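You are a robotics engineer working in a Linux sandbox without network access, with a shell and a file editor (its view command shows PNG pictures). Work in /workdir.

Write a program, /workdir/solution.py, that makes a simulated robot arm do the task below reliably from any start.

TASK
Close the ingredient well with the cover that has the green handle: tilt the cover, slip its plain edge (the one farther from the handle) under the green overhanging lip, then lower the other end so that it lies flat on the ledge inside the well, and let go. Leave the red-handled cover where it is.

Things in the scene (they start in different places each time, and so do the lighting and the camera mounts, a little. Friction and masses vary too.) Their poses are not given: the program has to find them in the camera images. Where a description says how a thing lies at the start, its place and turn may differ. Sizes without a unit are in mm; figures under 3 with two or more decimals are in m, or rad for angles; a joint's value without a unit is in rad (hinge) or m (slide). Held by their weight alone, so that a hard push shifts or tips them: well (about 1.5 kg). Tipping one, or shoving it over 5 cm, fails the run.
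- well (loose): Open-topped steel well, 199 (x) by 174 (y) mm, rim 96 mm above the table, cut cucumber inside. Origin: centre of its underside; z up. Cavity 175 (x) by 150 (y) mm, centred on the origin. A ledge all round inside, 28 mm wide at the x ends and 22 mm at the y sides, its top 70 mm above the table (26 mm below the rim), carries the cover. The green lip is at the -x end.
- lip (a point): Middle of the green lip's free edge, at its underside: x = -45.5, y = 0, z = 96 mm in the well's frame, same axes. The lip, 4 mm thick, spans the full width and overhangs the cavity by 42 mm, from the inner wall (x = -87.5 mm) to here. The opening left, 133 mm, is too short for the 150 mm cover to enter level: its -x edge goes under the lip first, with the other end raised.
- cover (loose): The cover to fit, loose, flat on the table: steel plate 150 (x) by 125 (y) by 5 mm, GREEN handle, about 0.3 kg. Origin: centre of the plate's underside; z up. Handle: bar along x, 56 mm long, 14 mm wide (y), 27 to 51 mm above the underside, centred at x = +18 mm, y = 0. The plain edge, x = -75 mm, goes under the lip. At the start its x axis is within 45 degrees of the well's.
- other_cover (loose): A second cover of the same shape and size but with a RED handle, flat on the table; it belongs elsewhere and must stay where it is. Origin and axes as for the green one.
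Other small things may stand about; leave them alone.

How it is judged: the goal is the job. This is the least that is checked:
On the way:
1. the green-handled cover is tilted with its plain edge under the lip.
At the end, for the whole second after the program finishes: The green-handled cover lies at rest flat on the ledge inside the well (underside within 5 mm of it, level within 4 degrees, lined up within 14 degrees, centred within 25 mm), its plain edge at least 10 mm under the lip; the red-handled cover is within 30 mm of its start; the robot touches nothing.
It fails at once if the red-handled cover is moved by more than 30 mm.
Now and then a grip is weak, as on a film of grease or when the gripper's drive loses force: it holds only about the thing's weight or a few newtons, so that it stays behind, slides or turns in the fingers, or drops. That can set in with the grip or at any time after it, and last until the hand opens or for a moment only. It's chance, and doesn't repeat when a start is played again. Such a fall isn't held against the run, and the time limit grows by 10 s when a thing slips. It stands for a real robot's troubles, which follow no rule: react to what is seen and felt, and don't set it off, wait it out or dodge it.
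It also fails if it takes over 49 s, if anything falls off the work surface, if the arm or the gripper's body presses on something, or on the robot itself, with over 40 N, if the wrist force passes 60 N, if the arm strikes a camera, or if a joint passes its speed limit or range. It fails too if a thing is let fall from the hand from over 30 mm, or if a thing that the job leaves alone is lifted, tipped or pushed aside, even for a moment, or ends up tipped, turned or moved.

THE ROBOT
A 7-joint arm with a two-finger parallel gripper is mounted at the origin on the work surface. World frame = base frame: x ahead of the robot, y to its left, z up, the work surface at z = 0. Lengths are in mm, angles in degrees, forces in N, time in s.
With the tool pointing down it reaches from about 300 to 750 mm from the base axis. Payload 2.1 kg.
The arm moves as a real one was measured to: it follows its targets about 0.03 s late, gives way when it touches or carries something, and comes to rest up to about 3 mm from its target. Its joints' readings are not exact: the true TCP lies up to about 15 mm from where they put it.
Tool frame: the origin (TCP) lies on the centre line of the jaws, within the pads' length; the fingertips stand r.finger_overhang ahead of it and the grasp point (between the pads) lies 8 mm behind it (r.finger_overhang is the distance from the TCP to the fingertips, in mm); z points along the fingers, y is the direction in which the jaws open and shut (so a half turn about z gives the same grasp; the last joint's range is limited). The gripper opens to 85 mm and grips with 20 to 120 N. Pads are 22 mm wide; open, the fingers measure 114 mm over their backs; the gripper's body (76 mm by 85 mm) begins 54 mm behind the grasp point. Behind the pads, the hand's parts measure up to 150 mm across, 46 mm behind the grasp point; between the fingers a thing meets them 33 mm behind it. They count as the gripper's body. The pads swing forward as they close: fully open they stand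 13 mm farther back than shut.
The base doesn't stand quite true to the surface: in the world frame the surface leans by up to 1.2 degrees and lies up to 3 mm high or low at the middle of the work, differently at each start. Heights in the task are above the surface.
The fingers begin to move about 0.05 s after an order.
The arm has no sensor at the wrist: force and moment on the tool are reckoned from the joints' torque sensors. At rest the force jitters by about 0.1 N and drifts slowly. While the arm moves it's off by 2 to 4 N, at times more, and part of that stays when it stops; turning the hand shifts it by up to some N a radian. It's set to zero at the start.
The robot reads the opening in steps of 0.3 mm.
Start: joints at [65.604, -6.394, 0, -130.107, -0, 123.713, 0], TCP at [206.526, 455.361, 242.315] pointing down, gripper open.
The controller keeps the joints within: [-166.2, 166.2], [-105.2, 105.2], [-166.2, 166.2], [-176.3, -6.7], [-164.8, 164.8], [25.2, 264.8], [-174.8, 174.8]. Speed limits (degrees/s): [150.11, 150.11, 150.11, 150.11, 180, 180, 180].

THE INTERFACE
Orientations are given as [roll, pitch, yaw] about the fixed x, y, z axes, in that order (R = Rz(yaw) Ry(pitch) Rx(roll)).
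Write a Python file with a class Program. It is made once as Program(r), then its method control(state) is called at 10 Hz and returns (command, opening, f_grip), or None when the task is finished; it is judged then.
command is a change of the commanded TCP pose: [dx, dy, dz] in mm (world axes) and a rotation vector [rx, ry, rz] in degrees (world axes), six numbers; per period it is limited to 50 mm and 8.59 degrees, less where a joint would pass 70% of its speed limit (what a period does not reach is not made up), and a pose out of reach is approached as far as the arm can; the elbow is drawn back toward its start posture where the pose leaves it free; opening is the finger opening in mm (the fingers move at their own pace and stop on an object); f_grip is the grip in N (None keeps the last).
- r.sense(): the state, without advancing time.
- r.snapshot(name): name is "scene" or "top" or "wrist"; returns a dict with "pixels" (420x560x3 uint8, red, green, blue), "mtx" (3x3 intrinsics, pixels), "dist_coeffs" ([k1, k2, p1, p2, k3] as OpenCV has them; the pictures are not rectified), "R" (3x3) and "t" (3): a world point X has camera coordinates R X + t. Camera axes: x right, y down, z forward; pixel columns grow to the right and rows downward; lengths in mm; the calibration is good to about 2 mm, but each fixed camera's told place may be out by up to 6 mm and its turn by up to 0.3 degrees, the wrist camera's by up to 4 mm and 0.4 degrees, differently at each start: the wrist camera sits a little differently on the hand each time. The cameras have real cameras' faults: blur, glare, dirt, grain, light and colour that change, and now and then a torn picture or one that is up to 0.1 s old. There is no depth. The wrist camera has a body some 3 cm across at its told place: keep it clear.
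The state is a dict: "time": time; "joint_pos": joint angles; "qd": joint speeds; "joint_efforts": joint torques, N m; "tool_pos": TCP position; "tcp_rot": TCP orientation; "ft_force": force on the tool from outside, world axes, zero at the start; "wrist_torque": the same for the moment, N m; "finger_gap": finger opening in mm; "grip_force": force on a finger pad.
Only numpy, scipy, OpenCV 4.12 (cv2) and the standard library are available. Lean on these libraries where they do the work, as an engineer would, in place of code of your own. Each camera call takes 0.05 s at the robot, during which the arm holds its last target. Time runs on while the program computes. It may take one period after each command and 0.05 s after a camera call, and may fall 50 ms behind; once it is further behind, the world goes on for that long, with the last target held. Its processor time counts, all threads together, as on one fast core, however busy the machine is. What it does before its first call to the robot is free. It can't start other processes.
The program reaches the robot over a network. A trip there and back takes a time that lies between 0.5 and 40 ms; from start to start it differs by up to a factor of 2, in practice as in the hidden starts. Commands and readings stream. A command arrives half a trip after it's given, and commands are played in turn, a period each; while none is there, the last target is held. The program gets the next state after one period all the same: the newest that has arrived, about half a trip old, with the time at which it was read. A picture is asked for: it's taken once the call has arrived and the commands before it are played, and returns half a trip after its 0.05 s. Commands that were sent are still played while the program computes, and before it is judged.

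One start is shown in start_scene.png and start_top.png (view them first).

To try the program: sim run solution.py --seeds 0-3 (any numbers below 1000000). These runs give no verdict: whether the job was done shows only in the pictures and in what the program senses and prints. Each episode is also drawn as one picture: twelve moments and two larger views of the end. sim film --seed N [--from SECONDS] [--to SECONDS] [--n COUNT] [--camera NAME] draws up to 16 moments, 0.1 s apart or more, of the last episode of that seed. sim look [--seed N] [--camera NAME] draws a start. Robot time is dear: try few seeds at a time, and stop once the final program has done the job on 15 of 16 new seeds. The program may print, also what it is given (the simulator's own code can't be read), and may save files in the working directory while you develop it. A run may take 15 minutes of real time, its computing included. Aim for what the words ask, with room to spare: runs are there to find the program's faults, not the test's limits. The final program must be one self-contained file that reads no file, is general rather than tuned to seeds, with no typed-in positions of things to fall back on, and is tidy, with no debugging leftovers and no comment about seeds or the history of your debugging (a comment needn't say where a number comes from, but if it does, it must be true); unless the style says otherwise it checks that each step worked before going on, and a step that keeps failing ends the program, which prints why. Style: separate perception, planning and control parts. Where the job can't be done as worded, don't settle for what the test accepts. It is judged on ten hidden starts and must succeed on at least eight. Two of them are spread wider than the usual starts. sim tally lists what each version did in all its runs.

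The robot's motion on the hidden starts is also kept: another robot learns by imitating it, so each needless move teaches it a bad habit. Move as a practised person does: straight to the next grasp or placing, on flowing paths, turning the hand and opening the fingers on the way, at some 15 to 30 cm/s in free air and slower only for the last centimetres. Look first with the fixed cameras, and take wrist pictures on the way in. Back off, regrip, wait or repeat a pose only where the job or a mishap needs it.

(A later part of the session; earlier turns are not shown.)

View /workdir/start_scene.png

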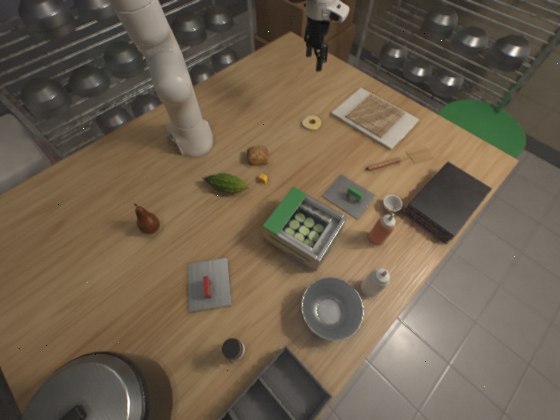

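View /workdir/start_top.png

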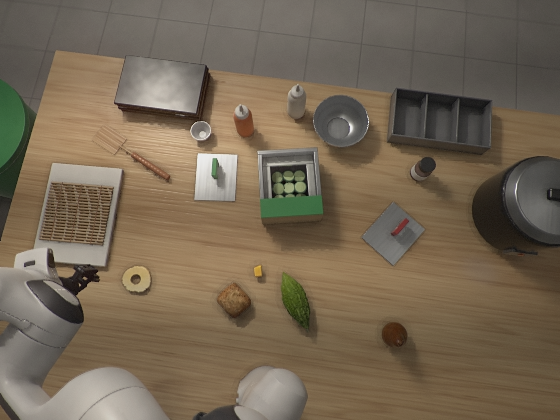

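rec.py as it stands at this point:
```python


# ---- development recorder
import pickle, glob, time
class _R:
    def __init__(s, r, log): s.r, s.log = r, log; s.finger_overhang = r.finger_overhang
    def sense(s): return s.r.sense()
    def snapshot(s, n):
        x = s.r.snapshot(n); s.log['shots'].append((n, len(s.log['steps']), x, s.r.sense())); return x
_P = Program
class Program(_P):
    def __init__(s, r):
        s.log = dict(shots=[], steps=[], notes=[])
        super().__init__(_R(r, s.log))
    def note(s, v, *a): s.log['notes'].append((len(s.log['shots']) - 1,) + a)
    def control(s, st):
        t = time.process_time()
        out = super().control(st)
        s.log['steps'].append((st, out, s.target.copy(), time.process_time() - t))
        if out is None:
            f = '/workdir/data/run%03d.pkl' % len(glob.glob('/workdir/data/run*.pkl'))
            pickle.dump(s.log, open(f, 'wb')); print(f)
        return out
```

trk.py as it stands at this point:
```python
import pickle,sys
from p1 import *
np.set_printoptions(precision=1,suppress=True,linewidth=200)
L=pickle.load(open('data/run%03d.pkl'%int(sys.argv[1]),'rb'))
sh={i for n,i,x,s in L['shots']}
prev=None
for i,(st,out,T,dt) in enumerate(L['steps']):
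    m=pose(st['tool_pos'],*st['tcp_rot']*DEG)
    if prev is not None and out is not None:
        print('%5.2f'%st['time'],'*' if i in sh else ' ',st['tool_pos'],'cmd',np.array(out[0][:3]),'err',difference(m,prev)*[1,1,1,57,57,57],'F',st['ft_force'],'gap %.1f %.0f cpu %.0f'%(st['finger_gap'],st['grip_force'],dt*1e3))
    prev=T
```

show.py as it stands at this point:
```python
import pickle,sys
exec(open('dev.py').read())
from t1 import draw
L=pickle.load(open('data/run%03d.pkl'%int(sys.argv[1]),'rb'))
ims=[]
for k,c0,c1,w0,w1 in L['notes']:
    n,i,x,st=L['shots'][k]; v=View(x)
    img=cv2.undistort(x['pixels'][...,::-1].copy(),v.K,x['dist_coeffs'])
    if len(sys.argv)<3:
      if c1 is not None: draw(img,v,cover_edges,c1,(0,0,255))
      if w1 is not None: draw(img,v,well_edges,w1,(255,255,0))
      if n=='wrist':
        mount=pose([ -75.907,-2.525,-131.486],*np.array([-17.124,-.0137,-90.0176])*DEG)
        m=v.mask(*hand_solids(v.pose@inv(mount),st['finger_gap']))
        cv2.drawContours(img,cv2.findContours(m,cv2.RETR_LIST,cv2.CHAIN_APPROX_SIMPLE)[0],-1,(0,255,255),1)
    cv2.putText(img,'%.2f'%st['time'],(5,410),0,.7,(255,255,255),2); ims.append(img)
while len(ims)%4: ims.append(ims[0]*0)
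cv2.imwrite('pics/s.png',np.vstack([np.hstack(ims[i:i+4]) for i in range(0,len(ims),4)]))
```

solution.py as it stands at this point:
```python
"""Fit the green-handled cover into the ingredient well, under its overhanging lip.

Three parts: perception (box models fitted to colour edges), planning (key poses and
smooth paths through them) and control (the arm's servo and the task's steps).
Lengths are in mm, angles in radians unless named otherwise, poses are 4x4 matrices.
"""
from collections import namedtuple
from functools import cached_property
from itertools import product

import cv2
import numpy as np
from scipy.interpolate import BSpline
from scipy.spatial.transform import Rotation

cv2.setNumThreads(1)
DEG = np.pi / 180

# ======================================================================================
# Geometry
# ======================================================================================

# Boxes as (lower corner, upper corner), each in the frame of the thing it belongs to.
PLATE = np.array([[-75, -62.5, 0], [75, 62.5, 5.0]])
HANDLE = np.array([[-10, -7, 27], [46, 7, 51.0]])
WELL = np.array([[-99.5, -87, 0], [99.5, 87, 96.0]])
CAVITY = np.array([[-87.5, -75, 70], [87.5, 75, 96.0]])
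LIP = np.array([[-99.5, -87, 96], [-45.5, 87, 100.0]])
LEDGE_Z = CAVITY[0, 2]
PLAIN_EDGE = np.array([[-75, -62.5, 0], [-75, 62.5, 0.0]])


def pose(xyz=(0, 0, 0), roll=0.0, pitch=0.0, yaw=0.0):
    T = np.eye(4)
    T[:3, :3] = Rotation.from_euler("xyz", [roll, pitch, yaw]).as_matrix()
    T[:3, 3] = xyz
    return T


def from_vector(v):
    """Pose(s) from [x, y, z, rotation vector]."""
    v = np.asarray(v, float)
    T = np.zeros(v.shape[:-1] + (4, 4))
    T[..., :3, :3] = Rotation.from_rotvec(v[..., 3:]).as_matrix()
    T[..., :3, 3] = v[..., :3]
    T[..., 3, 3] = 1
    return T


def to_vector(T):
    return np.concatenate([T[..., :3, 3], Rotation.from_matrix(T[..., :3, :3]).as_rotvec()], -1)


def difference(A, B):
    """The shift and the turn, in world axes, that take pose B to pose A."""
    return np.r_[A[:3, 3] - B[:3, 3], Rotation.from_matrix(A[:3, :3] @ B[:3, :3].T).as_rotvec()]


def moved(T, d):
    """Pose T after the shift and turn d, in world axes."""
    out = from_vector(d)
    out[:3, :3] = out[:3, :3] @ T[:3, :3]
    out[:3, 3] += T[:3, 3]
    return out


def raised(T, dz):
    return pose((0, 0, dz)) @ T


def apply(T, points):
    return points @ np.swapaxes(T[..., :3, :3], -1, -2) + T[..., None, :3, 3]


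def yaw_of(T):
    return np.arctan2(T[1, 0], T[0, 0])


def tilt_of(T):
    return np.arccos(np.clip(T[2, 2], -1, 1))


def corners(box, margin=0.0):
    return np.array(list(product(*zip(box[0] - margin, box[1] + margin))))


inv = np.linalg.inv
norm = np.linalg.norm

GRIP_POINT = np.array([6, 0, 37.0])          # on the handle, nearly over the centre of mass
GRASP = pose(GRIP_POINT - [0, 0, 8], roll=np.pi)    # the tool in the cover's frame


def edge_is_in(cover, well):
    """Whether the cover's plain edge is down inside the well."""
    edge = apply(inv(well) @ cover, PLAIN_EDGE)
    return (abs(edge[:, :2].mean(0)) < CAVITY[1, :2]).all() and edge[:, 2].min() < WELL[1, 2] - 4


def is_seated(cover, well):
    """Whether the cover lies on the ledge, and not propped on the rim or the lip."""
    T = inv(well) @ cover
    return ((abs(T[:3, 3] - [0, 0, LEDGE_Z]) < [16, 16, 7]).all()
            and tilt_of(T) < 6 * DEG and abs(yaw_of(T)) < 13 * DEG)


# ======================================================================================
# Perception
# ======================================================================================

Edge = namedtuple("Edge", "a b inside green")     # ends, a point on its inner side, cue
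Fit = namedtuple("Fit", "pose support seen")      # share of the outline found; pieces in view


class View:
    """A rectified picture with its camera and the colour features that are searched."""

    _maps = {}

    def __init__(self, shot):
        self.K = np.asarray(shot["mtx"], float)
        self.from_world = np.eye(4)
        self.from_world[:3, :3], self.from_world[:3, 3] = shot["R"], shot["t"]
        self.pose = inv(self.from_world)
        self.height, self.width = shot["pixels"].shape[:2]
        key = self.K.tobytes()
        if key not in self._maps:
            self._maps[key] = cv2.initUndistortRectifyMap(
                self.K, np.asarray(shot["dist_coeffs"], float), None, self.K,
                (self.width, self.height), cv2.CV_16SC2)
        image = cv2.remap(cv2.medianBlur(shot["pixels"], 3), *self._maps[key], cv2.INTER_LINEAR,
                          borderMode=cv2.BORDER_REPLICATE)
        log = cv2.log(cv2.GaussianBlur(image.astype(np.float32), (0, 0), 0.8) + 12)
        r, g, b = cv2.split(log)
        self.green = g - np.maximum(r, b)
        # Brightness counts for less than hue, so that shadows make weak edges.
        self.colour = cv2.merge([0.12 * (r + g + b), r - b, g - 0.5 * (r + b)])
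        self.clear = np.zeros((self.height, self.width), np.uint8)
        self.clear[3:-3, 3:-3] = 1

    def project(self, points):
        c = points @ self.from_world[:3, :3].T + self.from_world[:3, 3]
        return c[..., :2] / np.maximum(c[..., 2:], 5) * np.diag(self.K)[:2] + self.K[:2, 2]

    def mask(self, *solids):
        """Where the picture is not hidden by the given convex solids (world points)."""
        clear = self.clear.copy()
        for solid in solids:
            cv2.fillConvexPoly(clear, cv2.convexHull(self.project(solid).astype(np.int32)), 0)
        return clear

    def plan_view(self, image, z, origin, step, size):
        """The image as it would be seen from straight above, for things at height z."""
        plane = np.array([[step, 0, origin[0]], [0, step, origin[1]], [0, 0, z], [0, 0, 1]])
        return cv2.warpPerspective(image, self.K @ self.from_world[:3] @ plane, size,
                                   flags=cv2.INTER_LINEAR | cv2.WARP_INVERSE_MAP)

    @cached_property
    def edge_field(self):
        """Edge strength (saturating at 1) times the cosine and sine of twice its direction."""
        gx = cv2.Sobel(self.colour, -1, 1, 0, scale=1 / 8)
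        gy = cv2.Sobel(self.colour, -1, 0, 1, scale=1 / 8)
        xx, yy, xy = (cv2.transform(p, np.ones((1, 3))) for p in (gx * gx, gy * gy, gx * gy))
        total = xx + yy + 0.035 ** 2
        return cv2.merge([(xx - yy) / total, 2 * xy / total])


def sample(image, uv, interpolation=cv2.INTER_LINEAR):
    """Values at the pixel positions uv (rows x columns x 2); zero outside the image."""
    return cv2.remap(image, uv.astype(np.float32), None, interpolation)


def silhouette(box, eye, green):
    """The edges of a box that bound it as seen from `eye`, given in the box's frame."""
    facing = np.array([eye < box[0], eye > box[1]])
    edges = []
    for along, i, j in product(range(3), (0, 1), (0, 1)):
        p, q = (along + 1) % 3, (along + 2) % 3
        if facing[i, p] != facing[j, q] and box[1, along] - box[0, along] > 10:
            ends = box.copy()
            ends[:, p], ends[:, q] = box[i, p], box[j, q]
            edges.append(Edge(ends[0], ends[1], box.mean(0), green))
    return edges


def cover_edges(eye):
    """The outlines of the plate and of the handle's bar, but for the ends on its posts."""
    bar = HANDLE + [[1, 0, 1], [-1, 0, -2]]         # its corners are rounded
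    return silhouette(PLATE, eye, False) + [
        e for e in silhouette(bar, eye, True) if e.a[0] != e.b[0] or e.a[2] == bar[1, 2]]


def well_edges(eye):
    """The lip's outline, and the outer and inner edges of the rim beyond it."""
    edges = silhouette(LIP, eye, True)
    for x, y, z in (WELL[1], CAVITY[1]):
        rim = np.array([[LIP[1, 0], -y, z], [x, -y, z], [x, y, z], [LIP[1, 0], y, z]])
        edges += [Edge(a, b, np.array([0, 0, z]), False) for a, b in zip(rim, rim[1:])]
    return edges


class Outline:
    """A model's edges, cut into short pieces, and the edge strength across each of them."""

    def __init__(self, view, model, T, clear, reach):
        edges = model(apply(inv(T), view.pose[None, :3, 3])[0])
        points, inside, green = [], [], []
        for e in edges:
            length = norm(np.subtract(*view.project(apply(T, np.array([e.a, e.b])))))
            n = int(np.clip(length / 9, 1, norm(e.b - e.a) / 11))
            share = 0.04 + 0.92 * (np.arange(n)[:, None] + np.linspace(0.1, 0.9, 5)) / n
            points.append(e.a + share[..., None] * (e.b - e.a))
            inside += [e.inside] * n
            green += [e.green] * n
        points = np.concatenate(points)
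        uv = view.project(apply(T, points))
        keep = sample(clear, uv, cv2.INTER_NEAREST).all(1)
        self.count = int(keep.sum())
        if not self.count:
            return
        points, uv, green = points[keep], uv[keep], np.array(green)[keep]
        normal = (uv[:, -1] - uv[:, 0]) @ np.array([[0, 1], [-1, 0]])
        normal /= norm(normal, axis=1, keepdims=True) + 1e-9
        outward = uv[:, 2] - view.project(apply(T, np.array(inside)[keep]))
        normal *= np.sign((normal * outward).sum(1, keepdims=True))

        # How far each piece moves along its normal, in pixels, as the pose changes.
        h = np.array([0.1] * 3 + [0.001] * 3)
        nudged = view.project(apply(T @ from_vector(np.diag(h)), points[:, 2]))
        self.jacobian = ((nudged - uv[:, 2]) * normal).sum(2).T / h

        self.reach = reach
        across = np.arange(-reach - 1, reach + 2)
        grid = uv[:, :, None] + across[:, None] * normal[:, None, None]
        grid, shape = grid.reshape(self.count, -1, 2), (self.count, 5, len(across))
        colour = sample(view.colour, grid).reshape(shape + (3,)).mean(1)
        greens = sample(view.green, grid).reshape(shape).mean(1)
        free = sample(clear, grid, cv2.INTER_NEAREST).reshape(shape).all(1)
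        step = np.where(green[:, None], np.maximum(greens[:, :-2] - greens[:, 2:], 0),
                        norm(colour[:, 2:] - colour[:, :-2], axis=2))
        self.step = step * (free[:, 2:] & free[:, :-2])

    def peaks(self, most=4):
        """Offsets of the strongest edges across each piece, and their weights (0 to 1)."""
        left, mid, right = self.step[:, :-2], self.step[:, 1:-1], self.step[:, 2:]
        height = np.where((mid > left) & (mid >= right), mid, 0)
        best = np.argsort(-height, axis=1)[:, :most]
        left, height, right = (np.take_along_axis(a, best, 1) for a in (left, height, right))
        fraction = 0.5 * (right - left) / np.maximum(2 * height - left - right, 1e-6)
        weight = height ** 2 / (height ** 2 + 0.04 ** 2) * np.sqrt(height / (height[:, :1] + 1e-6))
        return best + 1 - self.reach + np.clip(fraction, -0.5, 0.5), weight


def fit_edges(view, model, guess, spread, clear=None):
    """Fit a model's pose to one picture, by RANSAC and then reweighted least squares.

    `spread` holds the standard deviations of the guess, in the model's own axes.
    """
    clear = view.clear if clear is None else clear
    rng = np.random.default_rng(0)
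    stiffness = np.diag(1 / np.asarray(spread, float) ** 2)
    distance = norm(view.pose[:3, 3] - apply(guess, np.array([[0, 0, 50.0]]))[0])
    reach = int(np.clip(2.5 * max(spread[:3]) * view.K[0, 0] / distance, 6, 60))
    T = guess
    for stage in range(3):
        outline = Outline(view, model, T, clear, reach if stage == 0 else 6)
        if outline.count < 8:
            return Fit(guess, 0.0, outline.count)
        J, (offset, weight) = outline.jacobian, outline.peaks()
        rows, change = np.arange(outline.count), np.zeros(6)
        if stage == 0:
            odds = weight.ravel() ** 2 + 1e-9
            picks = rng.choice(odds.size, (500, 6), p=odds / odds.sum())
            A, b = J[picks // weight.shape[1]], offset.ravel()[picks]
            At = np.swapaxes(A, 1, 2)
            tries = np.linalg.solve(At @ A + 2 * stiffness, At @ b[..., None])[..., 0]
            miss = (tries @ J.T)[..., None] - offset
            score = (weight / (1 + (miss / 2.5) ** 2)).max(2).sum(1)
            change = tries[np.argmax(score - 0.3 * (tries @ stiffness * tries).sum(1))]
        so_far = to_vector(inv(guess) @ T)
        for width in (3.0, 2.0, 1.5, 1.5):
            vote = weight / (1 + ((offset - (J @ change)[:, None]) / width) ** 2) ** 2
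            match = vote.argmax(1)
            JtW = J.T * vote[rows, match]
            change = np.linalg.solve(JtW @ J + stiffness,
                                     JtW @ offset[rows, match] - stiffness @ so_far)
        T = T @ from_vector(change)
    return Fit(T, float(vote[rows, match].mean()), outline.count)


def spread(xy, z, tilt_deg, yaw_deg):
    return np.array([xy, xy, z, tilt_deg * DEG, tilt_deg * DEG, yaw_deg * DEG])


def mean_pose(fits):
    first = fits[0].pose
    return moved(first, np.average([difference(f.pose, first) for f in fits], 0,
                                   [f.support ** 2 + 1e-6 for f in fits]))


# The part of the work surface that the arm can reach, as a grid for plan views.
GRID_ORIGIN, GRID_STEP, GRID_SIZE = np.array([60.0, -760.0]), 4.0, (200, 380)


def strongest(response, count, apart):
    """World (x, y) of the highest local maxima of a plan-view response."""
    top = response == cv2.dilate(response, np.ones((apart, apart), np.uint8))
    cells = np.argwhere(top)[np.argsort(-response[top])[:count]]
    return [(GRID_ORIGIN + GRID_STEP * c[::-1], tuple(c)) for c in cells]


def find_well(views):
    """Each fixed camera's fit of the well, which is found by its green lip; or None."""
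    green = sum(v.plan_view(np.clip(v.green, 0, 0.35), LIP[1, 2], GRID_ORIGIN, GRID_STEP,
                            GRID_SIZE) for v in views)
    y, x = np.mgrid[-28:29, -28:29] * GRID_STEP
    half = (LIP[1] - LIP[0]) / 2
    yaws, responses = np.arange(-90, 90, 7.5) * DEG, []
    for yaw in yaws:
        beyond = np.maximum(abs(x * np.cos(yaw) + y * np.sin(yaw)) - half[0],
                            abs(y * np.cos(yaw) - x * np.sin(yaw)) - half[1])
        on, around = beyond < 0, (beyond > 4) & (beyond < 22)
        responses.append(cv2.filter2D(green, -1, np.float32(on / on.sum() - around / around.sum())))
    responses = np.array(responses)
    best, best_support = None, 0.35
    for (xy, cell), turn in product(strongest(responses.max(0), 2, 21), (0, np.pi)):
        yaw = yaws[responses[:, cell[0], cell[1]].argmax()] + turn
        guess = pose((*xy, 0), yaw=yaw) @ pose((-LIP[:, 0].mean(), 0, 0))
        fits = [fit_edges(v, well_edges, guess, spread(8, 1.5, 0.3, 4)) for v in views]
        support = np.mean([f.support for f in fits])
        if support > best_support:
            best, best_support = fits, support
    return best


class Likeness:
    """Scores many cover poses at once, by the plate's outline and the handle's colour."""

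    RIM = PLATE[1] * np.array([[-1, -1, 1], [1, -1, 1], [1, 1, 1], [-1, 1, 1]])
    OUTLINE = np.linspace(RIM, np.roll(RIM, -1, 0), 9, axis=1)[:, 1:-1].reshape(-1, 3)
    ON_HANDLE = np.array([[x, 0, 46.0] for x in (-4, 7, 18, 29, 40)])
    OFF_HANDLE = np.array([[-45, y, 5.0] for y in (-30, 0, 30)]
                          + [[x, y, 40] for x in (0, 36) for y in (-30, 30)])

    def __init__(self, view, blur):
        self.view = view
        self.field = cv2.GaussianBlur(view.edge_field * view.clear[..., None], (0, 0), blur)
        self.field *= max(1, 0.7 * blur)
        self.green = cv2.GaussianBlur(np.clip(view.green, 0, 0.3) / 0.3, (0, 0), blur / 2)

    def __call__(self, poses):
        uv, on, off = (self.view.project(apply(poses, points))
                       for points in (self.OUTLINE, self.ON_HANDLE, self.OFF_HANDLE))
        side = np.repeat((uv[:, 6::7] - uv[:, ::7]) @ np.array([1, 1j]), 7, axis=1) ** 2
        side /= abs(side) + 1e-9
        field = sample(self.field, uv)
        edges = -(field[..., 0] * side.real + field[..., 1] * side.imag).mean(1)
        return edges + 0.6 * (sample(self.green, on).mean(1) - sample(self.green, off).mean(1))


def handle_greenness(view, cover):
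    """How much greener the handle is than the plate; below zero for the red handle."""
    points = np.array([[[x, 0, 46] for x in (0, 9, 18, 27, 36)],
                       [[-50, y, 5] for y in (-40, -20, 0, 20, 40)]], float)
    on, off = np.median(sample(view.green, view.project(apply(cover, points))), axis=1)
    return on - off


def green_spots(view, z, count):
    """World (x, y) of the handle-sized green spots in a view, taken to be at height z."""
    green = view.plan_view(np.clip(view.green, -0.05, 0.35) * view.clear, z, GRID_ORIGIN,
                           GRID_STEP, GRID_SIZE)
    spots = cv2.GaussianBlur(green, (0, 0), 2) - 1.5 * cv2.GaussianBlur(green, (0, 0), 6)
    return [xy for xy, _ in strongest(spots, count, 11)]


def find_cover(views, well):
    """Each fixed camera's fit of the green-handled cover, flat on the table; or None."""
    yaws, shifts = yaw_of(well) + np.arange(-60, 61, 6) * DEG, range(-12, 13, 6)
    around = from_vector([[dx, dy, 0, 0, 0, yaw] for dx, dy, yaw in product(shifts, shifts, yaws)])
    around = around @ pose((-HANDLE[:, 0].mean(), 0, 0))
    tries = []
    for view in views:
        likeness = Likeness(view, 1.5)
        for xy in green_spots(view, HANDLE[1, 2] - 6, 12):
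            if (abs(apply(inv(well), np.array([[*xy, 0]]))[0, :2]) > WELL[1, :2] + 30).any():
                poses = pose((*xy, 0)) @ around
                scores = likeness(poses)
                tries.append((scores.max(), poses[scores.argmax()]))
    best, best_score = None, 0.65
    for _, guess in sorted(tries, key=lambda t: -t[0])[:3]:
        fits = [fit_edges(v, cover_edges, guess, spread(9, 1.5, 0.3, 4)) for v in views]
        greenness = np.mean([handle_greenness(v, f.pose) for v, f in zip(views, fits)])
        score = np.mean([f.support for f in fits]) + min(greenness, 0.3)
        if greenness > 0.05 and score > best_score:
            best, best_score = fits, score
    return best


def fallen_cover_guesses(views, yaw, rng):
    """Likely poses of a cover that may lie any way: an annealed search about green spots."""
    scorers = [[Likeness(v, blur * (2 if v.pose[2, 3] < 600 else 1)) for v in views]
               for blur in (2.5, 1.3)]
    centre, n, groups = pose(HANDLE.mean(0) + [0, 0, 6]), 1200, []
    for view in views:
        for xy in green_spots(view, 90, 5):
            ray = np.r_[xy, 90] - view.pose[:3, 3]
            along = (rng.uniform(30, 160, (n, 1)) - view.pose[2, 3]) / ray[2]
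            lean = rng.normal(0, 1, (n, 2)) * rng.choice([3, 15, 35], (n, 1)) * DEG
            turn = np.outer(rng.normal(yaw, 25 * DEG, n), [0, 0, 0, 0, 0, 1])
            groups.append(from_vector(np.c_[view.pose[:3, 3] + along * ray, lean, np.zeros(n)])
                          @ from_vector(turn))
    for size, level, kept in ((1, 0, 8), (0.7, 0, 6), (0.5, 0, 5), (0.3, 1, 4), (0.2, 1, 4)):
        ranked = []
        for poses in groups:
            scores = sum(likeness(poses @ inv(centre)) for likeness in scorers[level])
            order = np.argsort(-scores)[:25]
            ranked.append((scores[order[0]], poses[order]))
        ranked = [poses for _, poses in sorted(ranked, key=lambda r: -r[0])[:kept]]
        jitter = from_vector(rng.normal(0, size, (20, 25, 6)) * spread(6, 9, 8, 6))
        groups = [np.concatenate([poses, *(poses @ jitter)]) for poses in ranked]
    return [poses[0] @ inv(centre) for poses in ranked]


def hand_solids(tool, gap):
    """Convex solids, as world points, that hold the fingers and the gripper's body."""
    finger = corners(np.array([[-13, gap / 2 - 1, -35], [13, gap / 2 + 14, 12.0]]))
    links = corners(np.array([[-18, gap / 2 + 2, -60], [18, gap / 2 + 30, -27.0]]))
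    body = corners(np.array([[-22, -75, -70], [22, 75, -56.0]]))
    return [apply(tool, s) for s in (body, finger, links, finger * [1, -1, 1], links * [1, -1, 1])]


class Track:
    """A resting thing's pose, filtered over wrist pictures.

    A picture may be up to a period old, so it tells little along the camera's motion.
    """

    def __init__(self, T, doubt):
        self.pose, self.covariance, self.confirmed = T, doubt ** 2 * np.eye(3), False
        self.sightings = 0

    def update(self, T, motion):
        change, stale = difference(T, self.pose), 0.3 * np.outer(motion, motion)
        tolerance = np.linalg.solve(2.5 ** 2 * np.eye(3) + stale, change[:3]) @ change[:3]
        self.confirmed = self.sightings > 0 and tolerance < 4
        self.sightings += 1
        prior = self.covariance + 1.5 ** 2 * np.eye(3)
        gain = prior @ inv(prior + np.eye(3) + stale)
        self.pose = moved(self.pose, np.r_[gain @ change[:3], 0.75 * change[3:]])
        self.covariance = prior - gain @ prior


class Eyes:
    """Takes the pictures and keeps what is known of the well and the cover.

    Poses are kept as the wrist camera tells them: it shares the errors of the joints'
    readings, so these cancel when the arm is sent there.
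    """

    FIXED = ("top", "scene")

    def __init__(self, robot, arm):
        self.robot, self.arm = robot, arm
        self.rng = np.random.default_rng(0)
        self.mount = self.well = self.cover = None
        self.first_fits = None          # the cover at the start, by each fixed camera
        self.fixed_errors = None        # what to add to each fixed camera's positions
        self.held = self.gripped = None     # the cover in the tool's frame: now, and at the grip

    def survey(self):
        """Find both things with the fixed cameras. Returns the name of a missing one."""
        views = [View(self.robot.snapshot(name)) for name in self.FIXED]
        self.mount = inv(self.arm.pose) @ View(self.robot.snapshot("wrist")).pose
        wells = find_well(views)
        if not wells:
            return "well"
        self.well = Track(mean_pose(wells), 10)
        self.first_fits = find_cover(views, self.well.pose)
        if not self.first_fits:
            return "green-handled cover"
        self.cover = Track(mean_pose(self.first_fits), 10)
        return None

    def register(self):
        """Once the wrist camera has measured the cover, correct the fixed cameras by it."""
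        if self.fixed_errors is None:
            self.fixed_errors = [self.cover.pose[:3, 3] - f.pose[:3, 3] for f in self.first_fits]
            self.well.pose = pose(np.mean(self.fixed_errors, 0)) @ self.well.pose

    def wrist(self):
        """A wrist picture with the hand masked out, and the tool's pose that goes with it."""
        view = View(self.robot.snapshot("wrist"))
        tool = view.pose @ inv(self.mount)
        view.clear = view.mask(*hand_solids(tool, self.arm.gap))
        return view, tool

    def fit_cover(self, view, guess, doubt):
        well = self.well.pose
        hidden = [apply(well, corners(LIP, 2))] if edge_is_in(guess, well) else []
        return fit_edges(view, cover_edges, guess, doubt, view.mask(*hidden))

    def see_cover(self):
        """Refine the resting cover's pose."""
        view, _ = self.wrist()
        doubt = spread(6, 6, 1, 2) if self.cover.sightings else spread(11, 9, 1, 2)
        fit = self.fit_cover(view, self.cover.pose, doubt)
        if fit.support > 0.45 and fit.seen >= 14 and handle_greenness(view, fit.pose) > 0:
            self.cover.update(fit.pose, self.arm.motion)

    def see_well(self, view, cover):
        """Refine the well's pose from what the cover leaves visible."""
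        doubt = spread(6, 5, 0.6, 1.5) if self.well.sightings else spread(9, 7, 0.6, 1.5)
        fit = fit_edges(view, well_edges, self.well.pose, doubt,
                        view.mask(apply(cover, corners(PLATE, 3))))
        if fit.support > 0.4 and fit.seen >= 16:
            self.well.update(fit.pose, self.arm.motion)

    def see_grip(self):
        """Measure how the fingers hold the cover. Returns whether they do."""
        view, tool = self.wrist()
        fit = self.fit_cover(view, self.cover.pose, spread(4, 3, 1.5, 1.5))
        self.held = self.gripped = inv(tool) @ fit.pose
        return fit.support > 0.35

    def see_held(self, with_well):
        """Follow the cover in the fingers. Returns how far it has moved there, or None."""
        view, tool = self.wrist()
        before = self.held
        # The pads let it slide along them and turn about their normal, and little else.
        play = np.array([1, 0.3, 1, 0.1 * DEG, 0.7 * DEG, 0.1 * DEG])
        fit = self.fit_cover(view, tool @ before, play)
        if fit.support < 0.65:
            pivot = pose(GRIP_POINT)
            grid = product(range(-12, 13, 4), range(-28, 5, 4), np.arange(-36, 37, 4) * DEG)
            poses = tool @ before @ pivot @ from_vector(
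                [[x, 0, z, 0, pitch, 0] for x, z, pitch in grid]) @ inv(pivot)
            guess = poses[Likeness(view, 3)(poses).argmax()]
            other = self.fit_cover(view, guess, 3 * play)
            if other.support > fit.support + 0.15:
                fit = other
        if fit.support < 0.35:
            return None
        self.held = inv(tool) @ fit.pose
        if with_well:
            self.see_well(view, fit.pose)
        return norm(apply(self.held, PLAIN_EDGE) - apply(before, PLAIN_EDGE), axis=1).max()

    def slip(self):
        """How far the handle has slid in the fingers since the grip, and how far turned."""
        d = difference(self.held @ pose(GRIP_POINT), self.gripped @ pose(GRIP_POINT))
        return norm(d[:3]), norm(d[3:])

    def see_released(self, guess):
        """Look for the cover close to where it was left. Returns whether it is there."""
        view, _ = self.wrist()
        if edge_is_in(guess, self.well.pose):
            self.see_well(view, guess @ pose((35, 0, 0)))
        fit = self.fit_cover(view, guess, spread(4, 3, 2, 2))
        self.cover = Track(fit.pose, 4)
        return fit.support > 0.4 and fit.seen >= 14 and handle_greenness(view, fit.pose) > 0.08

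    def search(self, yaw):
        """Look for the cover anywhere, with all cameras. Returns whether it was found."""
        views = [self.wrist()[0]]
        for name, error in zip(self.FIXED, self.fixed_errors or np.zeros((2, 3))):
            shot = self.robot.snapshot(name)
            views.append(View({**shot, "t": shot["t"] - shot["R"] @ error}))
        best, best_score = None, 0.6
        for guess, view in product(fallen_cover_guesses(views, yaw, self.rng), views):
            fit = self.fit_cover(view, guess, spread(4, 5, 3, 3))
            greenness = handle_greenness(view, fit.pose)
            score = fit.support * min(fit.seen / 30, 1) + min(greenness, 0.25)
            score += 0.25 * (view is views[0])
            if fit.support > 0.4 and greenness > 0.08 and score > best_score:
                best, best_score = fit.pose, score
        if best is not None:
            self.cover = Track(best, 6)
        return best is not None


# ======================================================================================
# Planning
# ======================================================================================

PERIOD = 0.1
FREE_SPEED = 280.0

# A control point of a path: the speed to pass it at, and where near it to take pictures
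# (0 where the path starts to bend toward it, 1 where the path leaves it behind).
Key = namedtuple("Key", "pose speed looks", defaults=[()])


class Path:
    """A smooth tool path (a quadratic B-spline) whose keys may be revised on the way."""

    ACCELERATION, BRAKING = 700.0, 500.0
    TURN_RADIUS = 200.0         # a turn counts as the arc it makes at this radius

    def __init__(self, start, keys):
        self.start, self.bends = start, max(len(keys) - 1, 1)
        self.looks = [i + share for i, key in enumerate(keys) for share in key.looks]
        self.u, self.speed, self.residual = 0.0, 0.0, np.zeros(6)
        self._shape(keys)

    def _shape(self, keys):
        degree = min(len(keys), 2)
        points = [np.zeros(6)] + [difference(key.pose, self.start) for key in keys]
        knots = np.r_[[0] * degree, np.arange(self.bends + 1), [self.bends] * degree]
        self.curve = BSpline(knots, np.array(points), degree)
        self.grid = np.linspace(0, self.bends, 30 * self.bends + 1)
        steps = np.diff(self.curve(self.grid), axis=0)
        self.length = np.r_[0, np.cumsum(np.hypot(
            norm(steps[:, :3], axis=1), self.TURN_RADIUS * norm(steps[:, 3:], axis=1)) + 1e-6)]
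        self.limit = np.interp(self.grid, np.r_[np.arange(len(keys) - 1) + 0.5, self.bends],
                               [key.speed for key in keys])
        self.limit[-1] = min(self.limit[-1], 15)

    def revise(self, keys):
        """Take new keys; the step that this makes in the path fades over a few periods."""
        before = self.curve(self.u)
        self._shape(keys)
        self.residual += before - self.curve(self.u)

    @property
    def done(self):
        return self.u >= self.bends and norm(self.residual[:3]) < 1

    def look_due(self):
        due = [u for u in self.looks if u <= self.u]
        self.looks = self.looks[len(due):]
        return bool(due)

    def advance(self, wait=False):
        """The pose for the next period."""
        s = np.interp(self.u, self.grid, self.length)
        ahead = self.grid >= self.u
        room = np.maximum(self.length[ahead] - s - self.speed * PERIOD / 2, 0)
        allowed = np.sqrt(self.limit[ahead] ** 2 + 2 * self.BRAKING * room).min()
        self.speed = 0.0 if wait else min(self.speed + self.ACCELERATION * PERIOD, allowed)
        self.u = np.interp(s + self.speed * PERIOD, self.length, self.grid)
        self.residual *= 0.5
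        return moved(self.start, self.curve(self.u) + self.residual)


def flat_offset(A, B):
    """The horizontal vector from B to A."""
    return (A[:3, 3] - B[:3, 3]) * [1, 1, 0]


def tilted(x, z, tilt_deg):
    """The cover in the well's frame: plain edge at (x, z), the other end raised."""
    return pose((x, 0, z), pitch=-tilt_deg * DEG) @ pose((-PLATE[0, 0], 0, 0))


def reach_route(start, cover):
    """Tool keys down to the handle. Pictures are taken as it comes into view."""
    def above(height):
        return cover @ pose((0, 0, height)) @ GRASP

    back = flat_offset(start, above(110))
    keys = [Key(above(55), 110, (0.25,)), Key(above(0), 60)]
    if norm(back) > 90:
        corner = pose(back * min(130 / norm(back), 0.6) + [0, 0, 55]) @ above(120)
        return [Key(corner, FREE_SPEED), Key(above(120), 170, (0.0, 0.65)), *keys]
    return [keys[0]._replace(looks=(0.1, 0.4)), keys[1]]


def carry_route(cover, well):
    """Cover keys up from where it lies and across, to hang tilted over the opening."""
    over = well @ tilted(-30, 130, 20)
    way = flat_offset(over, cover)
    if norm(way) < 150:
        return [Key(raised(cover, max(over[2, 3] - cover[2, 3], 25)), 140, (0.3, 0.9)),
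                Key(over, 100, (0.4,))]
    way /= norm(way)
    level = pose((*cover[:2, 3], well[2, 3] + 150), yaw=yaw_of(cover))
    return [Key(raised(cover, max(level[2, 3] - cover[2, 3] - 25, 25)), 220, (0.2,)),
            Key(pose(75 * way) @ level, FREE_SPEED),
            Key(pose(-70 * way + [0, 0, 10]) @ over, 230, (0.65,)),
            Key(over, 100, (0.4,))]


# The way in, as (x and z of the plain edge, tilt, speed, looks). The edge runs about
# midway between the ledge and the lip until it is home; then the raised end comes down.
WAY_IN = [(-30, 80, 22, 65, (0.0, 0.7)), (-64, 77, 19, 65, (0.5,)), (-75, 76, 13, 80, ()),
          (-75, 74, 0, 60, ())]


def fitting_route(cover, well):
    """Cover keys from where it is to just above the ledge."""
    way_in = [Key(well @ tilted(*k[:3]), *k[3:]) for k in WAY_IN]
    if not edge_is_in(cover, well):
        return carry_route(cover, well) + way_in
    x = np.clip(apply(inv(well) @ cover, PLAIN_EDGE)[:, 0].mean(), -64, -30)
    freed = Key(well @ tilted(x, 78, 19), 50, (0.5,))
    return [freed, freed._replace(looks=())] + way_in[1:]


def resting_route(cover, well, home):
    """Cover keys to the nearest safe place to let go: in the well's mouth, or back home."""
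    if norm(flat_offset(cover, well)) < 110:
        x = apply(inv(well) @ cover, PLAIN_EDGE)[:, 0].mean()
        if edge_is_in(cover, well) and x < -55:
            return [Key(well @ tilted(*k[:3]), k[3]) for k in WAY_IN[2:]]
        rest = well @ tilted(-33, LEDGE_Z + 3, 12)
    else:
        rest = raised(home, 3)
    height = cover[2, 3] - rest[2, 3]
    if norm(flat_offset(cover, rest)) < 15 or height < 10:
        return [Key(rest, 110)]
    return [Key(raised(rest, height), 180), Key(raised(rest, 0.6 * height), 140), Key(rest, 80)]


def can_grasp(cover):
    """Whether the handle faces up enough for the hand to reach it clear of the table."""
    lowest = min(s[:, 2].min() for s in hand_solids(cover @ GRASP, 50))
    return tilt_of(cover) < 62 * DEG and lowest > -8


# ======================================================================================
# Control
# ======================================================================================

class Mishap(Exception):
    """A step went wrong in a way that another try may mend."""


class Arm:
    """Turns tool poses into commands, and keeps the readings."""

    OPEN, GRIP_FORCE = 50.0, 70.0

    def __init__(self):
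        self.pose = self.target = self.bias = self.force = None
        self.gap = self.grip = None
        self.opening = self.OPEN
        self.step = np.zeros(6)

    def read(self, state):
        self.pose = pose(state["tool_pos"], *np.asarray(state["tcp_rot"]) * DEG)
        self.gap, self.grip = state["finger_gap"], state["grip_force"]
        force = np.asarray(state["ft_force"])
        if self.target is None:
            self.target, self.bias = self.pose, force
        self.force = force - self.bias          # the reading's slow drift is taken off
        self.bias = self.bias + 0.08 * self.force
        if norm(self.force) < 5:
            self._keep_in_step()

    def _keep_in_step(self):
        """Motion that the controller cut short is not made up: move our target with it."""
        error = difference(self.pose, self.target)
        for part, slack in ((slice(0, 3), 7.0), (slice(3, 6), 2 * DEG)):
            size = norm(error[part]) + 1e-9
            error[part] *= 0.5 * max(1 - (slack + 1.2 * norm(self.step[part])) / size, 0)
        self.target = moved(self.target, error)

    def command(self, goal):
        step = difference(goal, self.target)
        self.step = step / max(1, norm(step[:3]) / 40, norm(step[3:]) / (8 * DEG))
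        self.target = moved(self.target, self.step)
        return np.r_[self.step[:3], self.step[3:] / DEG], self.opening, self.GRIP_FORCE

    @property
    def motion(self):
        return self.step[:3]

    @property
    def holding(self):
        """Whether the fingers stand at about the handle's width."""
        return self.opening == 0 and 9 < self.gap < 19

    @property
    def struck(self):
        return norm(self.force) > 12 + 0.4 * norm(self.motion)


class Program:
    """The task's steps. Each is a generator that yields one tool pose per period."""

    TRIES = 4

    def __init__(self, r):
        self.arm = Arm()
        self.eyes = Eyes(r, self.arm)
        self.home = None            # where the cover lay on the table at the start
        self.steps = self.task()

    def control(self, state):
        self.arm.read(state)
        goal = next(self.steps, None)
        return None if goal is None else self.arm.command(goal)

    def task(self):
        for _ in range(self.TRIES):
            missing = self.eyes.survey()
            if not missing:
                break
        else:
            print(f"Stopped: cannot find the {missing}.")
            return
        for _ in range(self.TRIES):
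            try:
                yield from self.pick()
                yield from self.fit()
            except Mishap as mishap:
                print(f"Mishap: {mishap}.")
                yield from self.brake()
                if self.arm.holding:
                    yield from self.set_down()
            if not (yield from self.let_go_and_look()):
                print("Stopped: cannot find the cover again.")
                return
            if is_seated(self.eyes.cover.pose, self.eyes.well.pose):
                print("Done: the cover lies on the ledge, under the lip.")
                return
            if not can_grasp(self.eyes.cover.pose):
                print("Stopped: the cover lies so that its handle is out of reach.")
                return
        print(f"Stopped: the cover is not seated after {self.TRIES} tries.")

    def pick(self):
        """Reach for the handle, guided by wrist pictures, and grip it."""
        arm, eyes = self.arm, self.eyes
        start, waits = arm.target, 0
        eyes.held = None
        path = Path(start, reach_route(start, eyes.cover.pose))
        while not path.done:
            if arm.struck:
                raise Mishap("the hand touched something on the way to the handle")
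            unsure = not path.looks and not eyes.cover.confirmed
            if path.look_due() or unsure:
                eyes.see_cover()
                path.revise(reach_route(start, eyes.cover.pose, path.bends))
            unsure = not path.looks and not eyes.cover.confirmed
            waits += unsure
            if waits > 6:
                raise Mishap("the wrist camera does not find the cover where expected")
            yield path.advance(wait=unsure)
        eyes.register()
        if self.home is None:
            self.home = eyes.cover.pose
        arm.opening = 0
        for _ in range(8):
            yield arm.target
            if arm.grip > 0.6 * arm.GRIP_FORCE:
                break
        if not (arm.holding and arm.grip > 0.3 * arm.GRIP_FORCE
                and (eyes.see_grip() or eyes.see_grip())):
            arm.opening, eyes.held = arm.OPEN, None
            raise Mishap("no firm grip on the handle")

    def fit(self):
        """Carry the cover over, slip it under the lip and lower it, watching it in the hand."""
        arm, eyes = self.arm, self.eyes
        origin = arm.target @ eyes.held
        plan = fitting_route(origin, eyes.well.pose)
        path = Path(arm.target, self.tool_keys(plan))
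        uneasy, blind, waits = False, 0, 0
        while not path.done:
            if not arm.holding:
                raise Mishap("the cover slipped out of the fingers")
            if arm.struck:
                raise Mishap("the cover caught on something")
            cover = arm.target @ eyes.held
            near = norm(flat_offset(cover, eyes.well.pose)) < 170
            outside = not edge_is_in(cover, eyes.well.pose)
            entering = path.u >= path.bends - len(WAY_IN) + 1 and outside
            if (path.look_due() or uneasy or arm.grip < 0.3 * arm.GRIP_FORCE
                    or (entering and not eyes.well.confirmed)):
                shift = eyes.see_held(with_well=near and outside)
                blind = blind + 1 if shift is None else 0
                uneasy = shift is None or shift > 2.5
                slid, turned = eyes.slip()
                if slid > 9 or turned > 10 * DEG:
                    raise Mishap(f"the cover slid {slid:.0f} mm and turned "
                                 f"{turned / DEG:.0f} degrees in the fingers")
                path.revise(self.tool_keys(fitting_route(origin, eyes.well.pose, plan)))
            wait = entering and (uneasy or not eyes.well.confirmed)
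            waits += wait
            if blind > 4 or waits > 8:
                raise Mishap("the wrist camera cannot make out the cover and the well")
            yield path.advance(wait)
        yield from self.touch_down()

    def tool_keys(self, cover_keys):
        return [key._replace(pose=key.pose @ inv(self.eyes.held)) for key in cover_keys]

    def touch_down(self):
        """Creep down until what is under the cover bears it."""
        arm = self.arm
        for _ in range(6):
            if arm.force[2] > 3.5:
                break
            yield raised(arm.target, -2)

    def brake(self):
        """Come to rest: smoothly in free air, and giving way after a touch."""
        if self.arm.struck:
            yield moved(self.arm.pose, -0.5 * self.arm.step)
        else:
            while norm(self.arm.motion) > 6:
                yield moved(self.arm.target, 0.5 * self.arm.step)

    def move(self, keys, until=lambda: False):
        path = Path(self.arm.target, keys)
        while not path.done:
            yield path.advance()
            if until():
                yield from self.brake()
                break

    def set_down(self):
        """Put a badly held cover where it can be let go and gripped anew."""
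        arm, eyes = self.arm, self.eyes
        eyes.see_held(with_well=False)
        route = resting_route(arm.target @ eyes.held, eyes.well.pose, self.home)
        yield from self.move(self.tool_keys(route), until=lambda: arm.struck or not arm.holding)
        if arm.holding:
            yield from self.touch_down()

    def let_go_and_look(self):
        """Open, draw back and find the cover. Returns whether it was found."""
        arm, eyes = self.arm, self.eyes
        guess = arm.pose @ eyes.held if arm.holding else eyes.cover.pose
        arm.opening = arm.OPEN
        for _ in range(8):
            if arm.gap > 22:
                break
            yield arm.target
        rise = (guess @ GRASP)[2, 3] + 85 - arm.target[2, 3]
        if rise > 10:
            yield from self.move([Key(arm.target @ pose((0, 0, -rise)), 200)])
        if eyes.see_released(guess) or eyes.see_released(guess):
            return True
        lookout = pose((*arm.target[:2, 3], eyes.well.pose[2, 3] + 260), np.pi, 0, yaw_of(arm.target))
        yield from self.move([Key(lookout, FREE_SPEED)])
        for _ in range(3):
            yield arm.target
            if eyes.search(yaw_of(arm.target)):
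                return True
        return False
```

```bash
cd /workdir; python3 - <<'E'
s=open('solution.py').read()
def rep(a,b):
    global s
    assert s.count(a)==1,(s.count(a),a)
    s=s.replace(a,b)
rep("[[-50, y, 5] for y in (-40, -20, 0, 20, 40)]","[[-24, y, 5] for y in (-45, -32, 25, 32, 45)]")
rep("[[-45, y, 5.0] for y in (-30, 0, 30)]","[[-28, y, 5.0] for y in (-35, 0, 35)]")
rep('''        """Refine the well's pose from what the cover leaves visible."""
''','''        """Refine the well's pose from what the cover leaves visible."""
        hidden = [] if is_seated(cover, self.well.pose) else [apply(cover, corners(PLATE, 3))]
''')
rep('''        fit = fit_edges(view, well_edges, self.well.pose, doubt,
                        view.mask(apply(cover, corners(PLATE, 3))))''','''        fit = fit_edges(view, well_edges, self.well.pose, doubt, view.mask(*hidden))''')
rep('''        if edge_is_in(guess, self.well.pose):
            self.see_well(view, guess @ pose((35, 0, 0)))
        fit = self.fit_cover(view, guess, spread(4, 3, 2, 2))
        self.cover = Track(fit.pose, 4)
        return fit.support > 0.4 and fit.seen >= 14 and handle_greenness(view, fit.pose) > 0.08
''','''        self.see_well(view, guess)
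        fit = self.fit_cover(view, guess, spread(4, 3, 2, 2))
        found = fit.support > 0.4 and fit.seen >= 14 and handle_greenness(view, fit.pose) > 0.08
        if found:
            self.cover = Track(fit.pose, 4)
        return found
''')
rep('''        for guess, view in product(fallen_cover_guesses(views, yaw, self.rng), views):''','''        guesses = fallen_cover_guesses(views, yaw, self.rng)
        for guess, view in product(guesses + [self.well.pose @ pose((0, 0, LEDGE_Z))], views):''')
rep('''def edge_is_in(''','''def edge_x(cover, well):
    """Where the middle of the cover's plain edge is along the well's x axis."""
    return apply(inv(well) @ cover, PLAIN_EDGE)[:, 0].mean()


def edge_is_in(''')
rep("np.clip(apply(inv(well) @ cover, PLAIN_EDGE)[:, 0].mean(), -64, -30)","np.clip(edge_x(cover, well), -64, -30)")
rep('''        x = apply(inv(well) @ cover, PLAIN_EDGE)[:, 0].mean()
        if edge_is_in(cover, well) and x < -55:''','''        if edge_is_in(cover, well) and edge_x(cover, well) < -55:''')
rep("tilted(-30, 130, 20)","tilted(-30, 135, 20)")
rep("220, (0.2,))","220, (0.15,))")
rep('''        start, waits = arm.target, 0
        eyes.held = None
        path = Path(start, reach_route(start, eyes.cover.pose))
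''','''        route = relative_to(eyes.cover.pose, reach_route(arm.target, eyes.cover.pose))
        path, waits = Path(arm.target, placed(route, eyes.cover.pose)), 0
''')
rep("path.revise(reach_route(start, eyes.cover.pose, path.bends))","path.revise(placed(route, eyes.cover.pose))")
rep("arm.opening, eyes.held = arm.OPEN, None","arm.opening = arm.OPEN")
rep('''        origin = arm.target @ eyes.held
        plan = fitting_route(origin, eyes.well.pose)
        path = Path(arm.target, self.tool_keys(plan))
''','''        route = relative_to(eyes.well.pose, fitting_route(arm.target @ eyes.held, eyes.well.pose))
        path = Path(arm.target, placed(route, eyes.well.pose, eyes.held))
''')
rep("path.revise(self.tool_keys(fitting_route(origin, eyes.well.pose, plan)))","path.revise(placed(route, eyes.well.pose, eyes.held))")
rep('''            cover = arm.target @ eyes.held
            near = norm(flat_offset(cover, eyes.well.pose)) < 170
            outside = not edge_is_in(cover, eyes.well.pose)
            entering = path.u >= path.bends - len(WAY_IN) + 1 and outside
''','''            cover, well = arm.target @ eyes.held, eyes.well.pose
            inside = edge_is_in(cover, well)
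            under_lip = inside and edge_x(cover, well) < LIP[1, 0] + 3
            entering = path.u >= len(route) - len(WAY_IN) and not inside
''')
rep("with_well=near and outside","with_well=norm(flat_offset(cover, well)) < 170 and not under_lip")
rep('''    def tool_keys(self, cover_keys):
        return [key._replace(pose=key.pose @ inv(self.eyes.held)) for key in cover_keys]

''','')
rep("self.move(self.tool_keys(route), until=lambda: arm.struck or not arm.holding)","self.move(placed(route, np.eye(4), eyes.held),\n                             until=lambda: arm.struck or not arm.holding)")
rep('''def flat_offset(''','''def placed(keys, frame, held=np.eye(4)):
    """Tool keys from keys given in a frame: those of the tool, or of the thing it holds."""
    return [key._replace(pose=frame @ key.pose @ inv(held)) for key in keys]


def relative_to(frame, keys):
    return placed(keys, inv(frame))


def flat_offset(''')
open('solution.py','w').write(s)
E
cat > rec.py <<'E'


# ---- development recorder
import pickle, glob, time
np.set_printoptions(precision=1, suppress=True, linewidth=200)
LOG = dict(shots=[], steps=[], fits=[], prints=[])
class _R:
    def __init__(s, r): s.r = r
    def sense(s): return s.r.sense()
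    def snapshot(s, n):
        x = s.r.snapshot(n); LOG['shots'].append((n, len(LOG['steps']), x, s.r.sense())); return x
_vi = View.__init__
def _init(s, shot):
    _vi(s, shot); s.idx = [i for i, x in enumerate(LOG['shots']) if x[2]['pixels'] is shot['pixels']][-1]
View.__init__ = _init
_fe = fit_edges
def fit_edges(view, model, guess, spread, clear=None):
    f = _fe(view, model, guess, spread, clear)
    LOG['fits'].append((view.idx, model.__name__, guess, tuple(f), view.from_world, np.packbits(view.clear if clear is None else clear)))
    return f
_P = Program
class Program(_P):
    def __init__(s, r):
        for v in LOG.values(): v.clear()
        super().__init__(_R(r))
    def tamper(s, st, out): return out
    def control(s, st):
        t = time.process_time()
        out = super().control(st)
        if out is not None: out = s.tamper(st, out)
        e = s.eyes
        LOG['steps'].append((st, out, s.arm.target.copy(), time.process_time() - t, s.arm.force, e.held, e.well and e.well.pose))
        if out is None:
            f = '/workdir/data/run%03d.pkl' % len(glob.glob('/workdir/data/run*.pkl'))
            pickle.dump(LOG, open(f, 'wb'))
            T = inv(e.well.pose) @ e.cover.pose
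            print(f[-10:], 'final', T[:3, 3], 'tilt %.1f yaw %.1f' % (tilt_of(T) / DEG, yaw_of(T) / DEG), 'sup %.2f' % LOG['fits'][-1][3][1], 'shots', len(LOG['shots']),
                  'force margin %.1f' % min(12 + .4 * norm(a[1][0][:3]) - norm(b[4]) for a, b in zip(LOG['steps'], LOG['steps'][1:])))
        return out
E
cat > show.py <<'E'
import pickle,sys
from solution import *
np.set_printoptions(precision=1,suppress=True,linewidth=200)
def draw(img,v,model,T,col,k=1):
    for e in model(apply(inv(T), v.pose[None,:3,3])[0]):
        a,b=(v.project(apply(T,np.array([e.a,e.b])))+.5)*k-.5
        cv2.line(img,tuple(int(x*16) for x in a),tuple(int(x*16) for x in b),col,1,cv2.LINE_AA,4)
if __name__=='__main__':
  L=pickle.load(open('data/run%03d.pkl'%int(sys.argv[1]),'rb'))
  lo,hi=(float(sys.argv[2]),float(sys.argv[3])) if len(sys.argv)>2 else (0.5,99)
  ims=[]
  for k,(n,i,x,st) in enumerate(L['shots']):
    if not lo<=st['time']<=hi: continue
    v=View(x); img=cv2.undistort(x['pixels'][...,::-1].copy(),v.K,x['dist_coeffs'])
    fs=[f for f in L['fits'] if f[0]==k]
    for name,col in (('cover_edges',(0,0,255)),('well_edges',(255,255,0))):
        g=[f for f in fs if f[1]==name]
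        if not g: continue
        f=max(g,key=lambda f:f[3][1]); v.from_world=f[4]
        draw(img,v,globals()[name],f[3][0],col)
        d=to_vector(inv(f[2])@f[3][0])
        print('%.2f'%st['time'],n,name[:5],len(g),d*[1,1,1,57,57,57],'%.2f %d'%f[3][1:])
        if name[0]=='c':
          m=np.unpackbits(f[5]).reshape(420,560)
          cv2.drawContours(img,cv2.findContours(m,cv2.RETR_LIST,cv2.CHAIN_APPROX_SIMPLE)[0],-1,(0,255,255),1)
    cv2.putText(img,'%.2f'%st['time'],(5,410),0,.7,(255,255,255),2); ims.append(img)
  ims=ims[:20]
  while len(ims)%4: ims.append(ims[0]*0)
  cv2.imwrite('pics/s.png',np.vstack([np.hstack(ims[i:i+4]) for i in range(0,len(ims),4)]))
E
cat > trk.py <<'E'
import pickle,sys
from solution import *
np.set_printoptions(precision=1,suppress=True,linewidth=200)
L=pickle.load(open('data/run%03d.pkl'%int(sys.argv[1]),'rb'))
lo,hi=(float(sys.argv[2]),float(sys.argv[3])) if len(sys.argv)>2 else (0,99)
sh={i for n,i,x,s in L['shots']}
for i,(st,out,T,dt,F,held,well) in enumerate(L['steps']):
    m=pose(st['tool_pos'],*st['tcp_rot']*DEG)
    if out is not None and lo<=st['time']<=hi:
        e=''
        if held is not None:
            C=inv(well)@m@held; e='edge %s tilt %.1f'%(apply(C,PLAIN_EDGE).mean(0),tilt_of(C)/DEG)
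        print('%5.2f'%st['time'],'*' if i in sh else ' ',st['tool_pos'],'cmd',np.array(out[0][:3]),'F',F,'gap %.1f %.0f cpu %.0f'%(st['finger_gap'],st['grip_force'],dt*1e3),e)
E
cat solution.py rec.py > dev.py; sim run dev.py --seeds 2-5
```

```text
seed 2: ran (16.12 s, 0.53 s of it while the program computed)
  peaks (forces smoothed over 0.04 s; joint_speed as a share of its limit): {'wrist_N': 13.02, 'joint_speed': 0.72}
  printed:
    Mishap: the cover slid 11 mm and turned 18 degrees in the fingers.
    Done: the cover lies on the ledge, under the lip.
    run005.pkl final [ 4.1  1.7 68.4] tilt 1.2 yaw -0.1 sup 0.85 shots 20 force margin -0.8
seed 3: ran (13.3 s, 0.34 s of it while the program computed)
  peaks (forces smoothed over 0.04 s; joint_speed as a share of its limit): {'wrist_N': 4.84, 'joint_speed': 0.3}
  printed:
    Done: the cover lies on the ledge, under the lip.
    run003.pkl final [ 0.2  0.2 68.7] tilt 0.6 yaw -0.0 sup 0.93 shots 14 force margin 5.1
seed 4: ran (13.77 s, 0.52 s of it while the program computed)
  peaks (forces smoothed over 0.04 s; joint_speed as a share of its limit): {'wrist_N': 5.16, 'joint_speed': 0.36}
  printed:
    Done: the cover lies on the ledge, under the lip.
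    run004.pkl final [ 4.   1.2 67.4] tilt 1.0 yaw -0.1 sup 0.70 shots 14 force margin 5.5
seed 5: ran (11.99 s, 0.65 s of it while the program computed)
  peaks (forces smoothed over 0.04 s; joint_speed as a share of its limit): {'wrist_N': 6.56, 'joint_speed': 0.35}
  printed:
    Done: the cover lies on the ledge, under the lip.
    run002.pkl final [ 9.3  1.2 69.2] tilt 0.8 yaw -0.0 sup 0.84 shots 14 force margin 6.4
seed 2 drawn, picture: /workdir/pics/film_30_2.png
seed 3 drawn, picture: /workdir/pics/film_30_3.png
seed 4 drawn, picture: /workdir/pics/film_30_4.png
seed 5 drawn, picture: /workdir/pics/film_30_5.png
4 run
```

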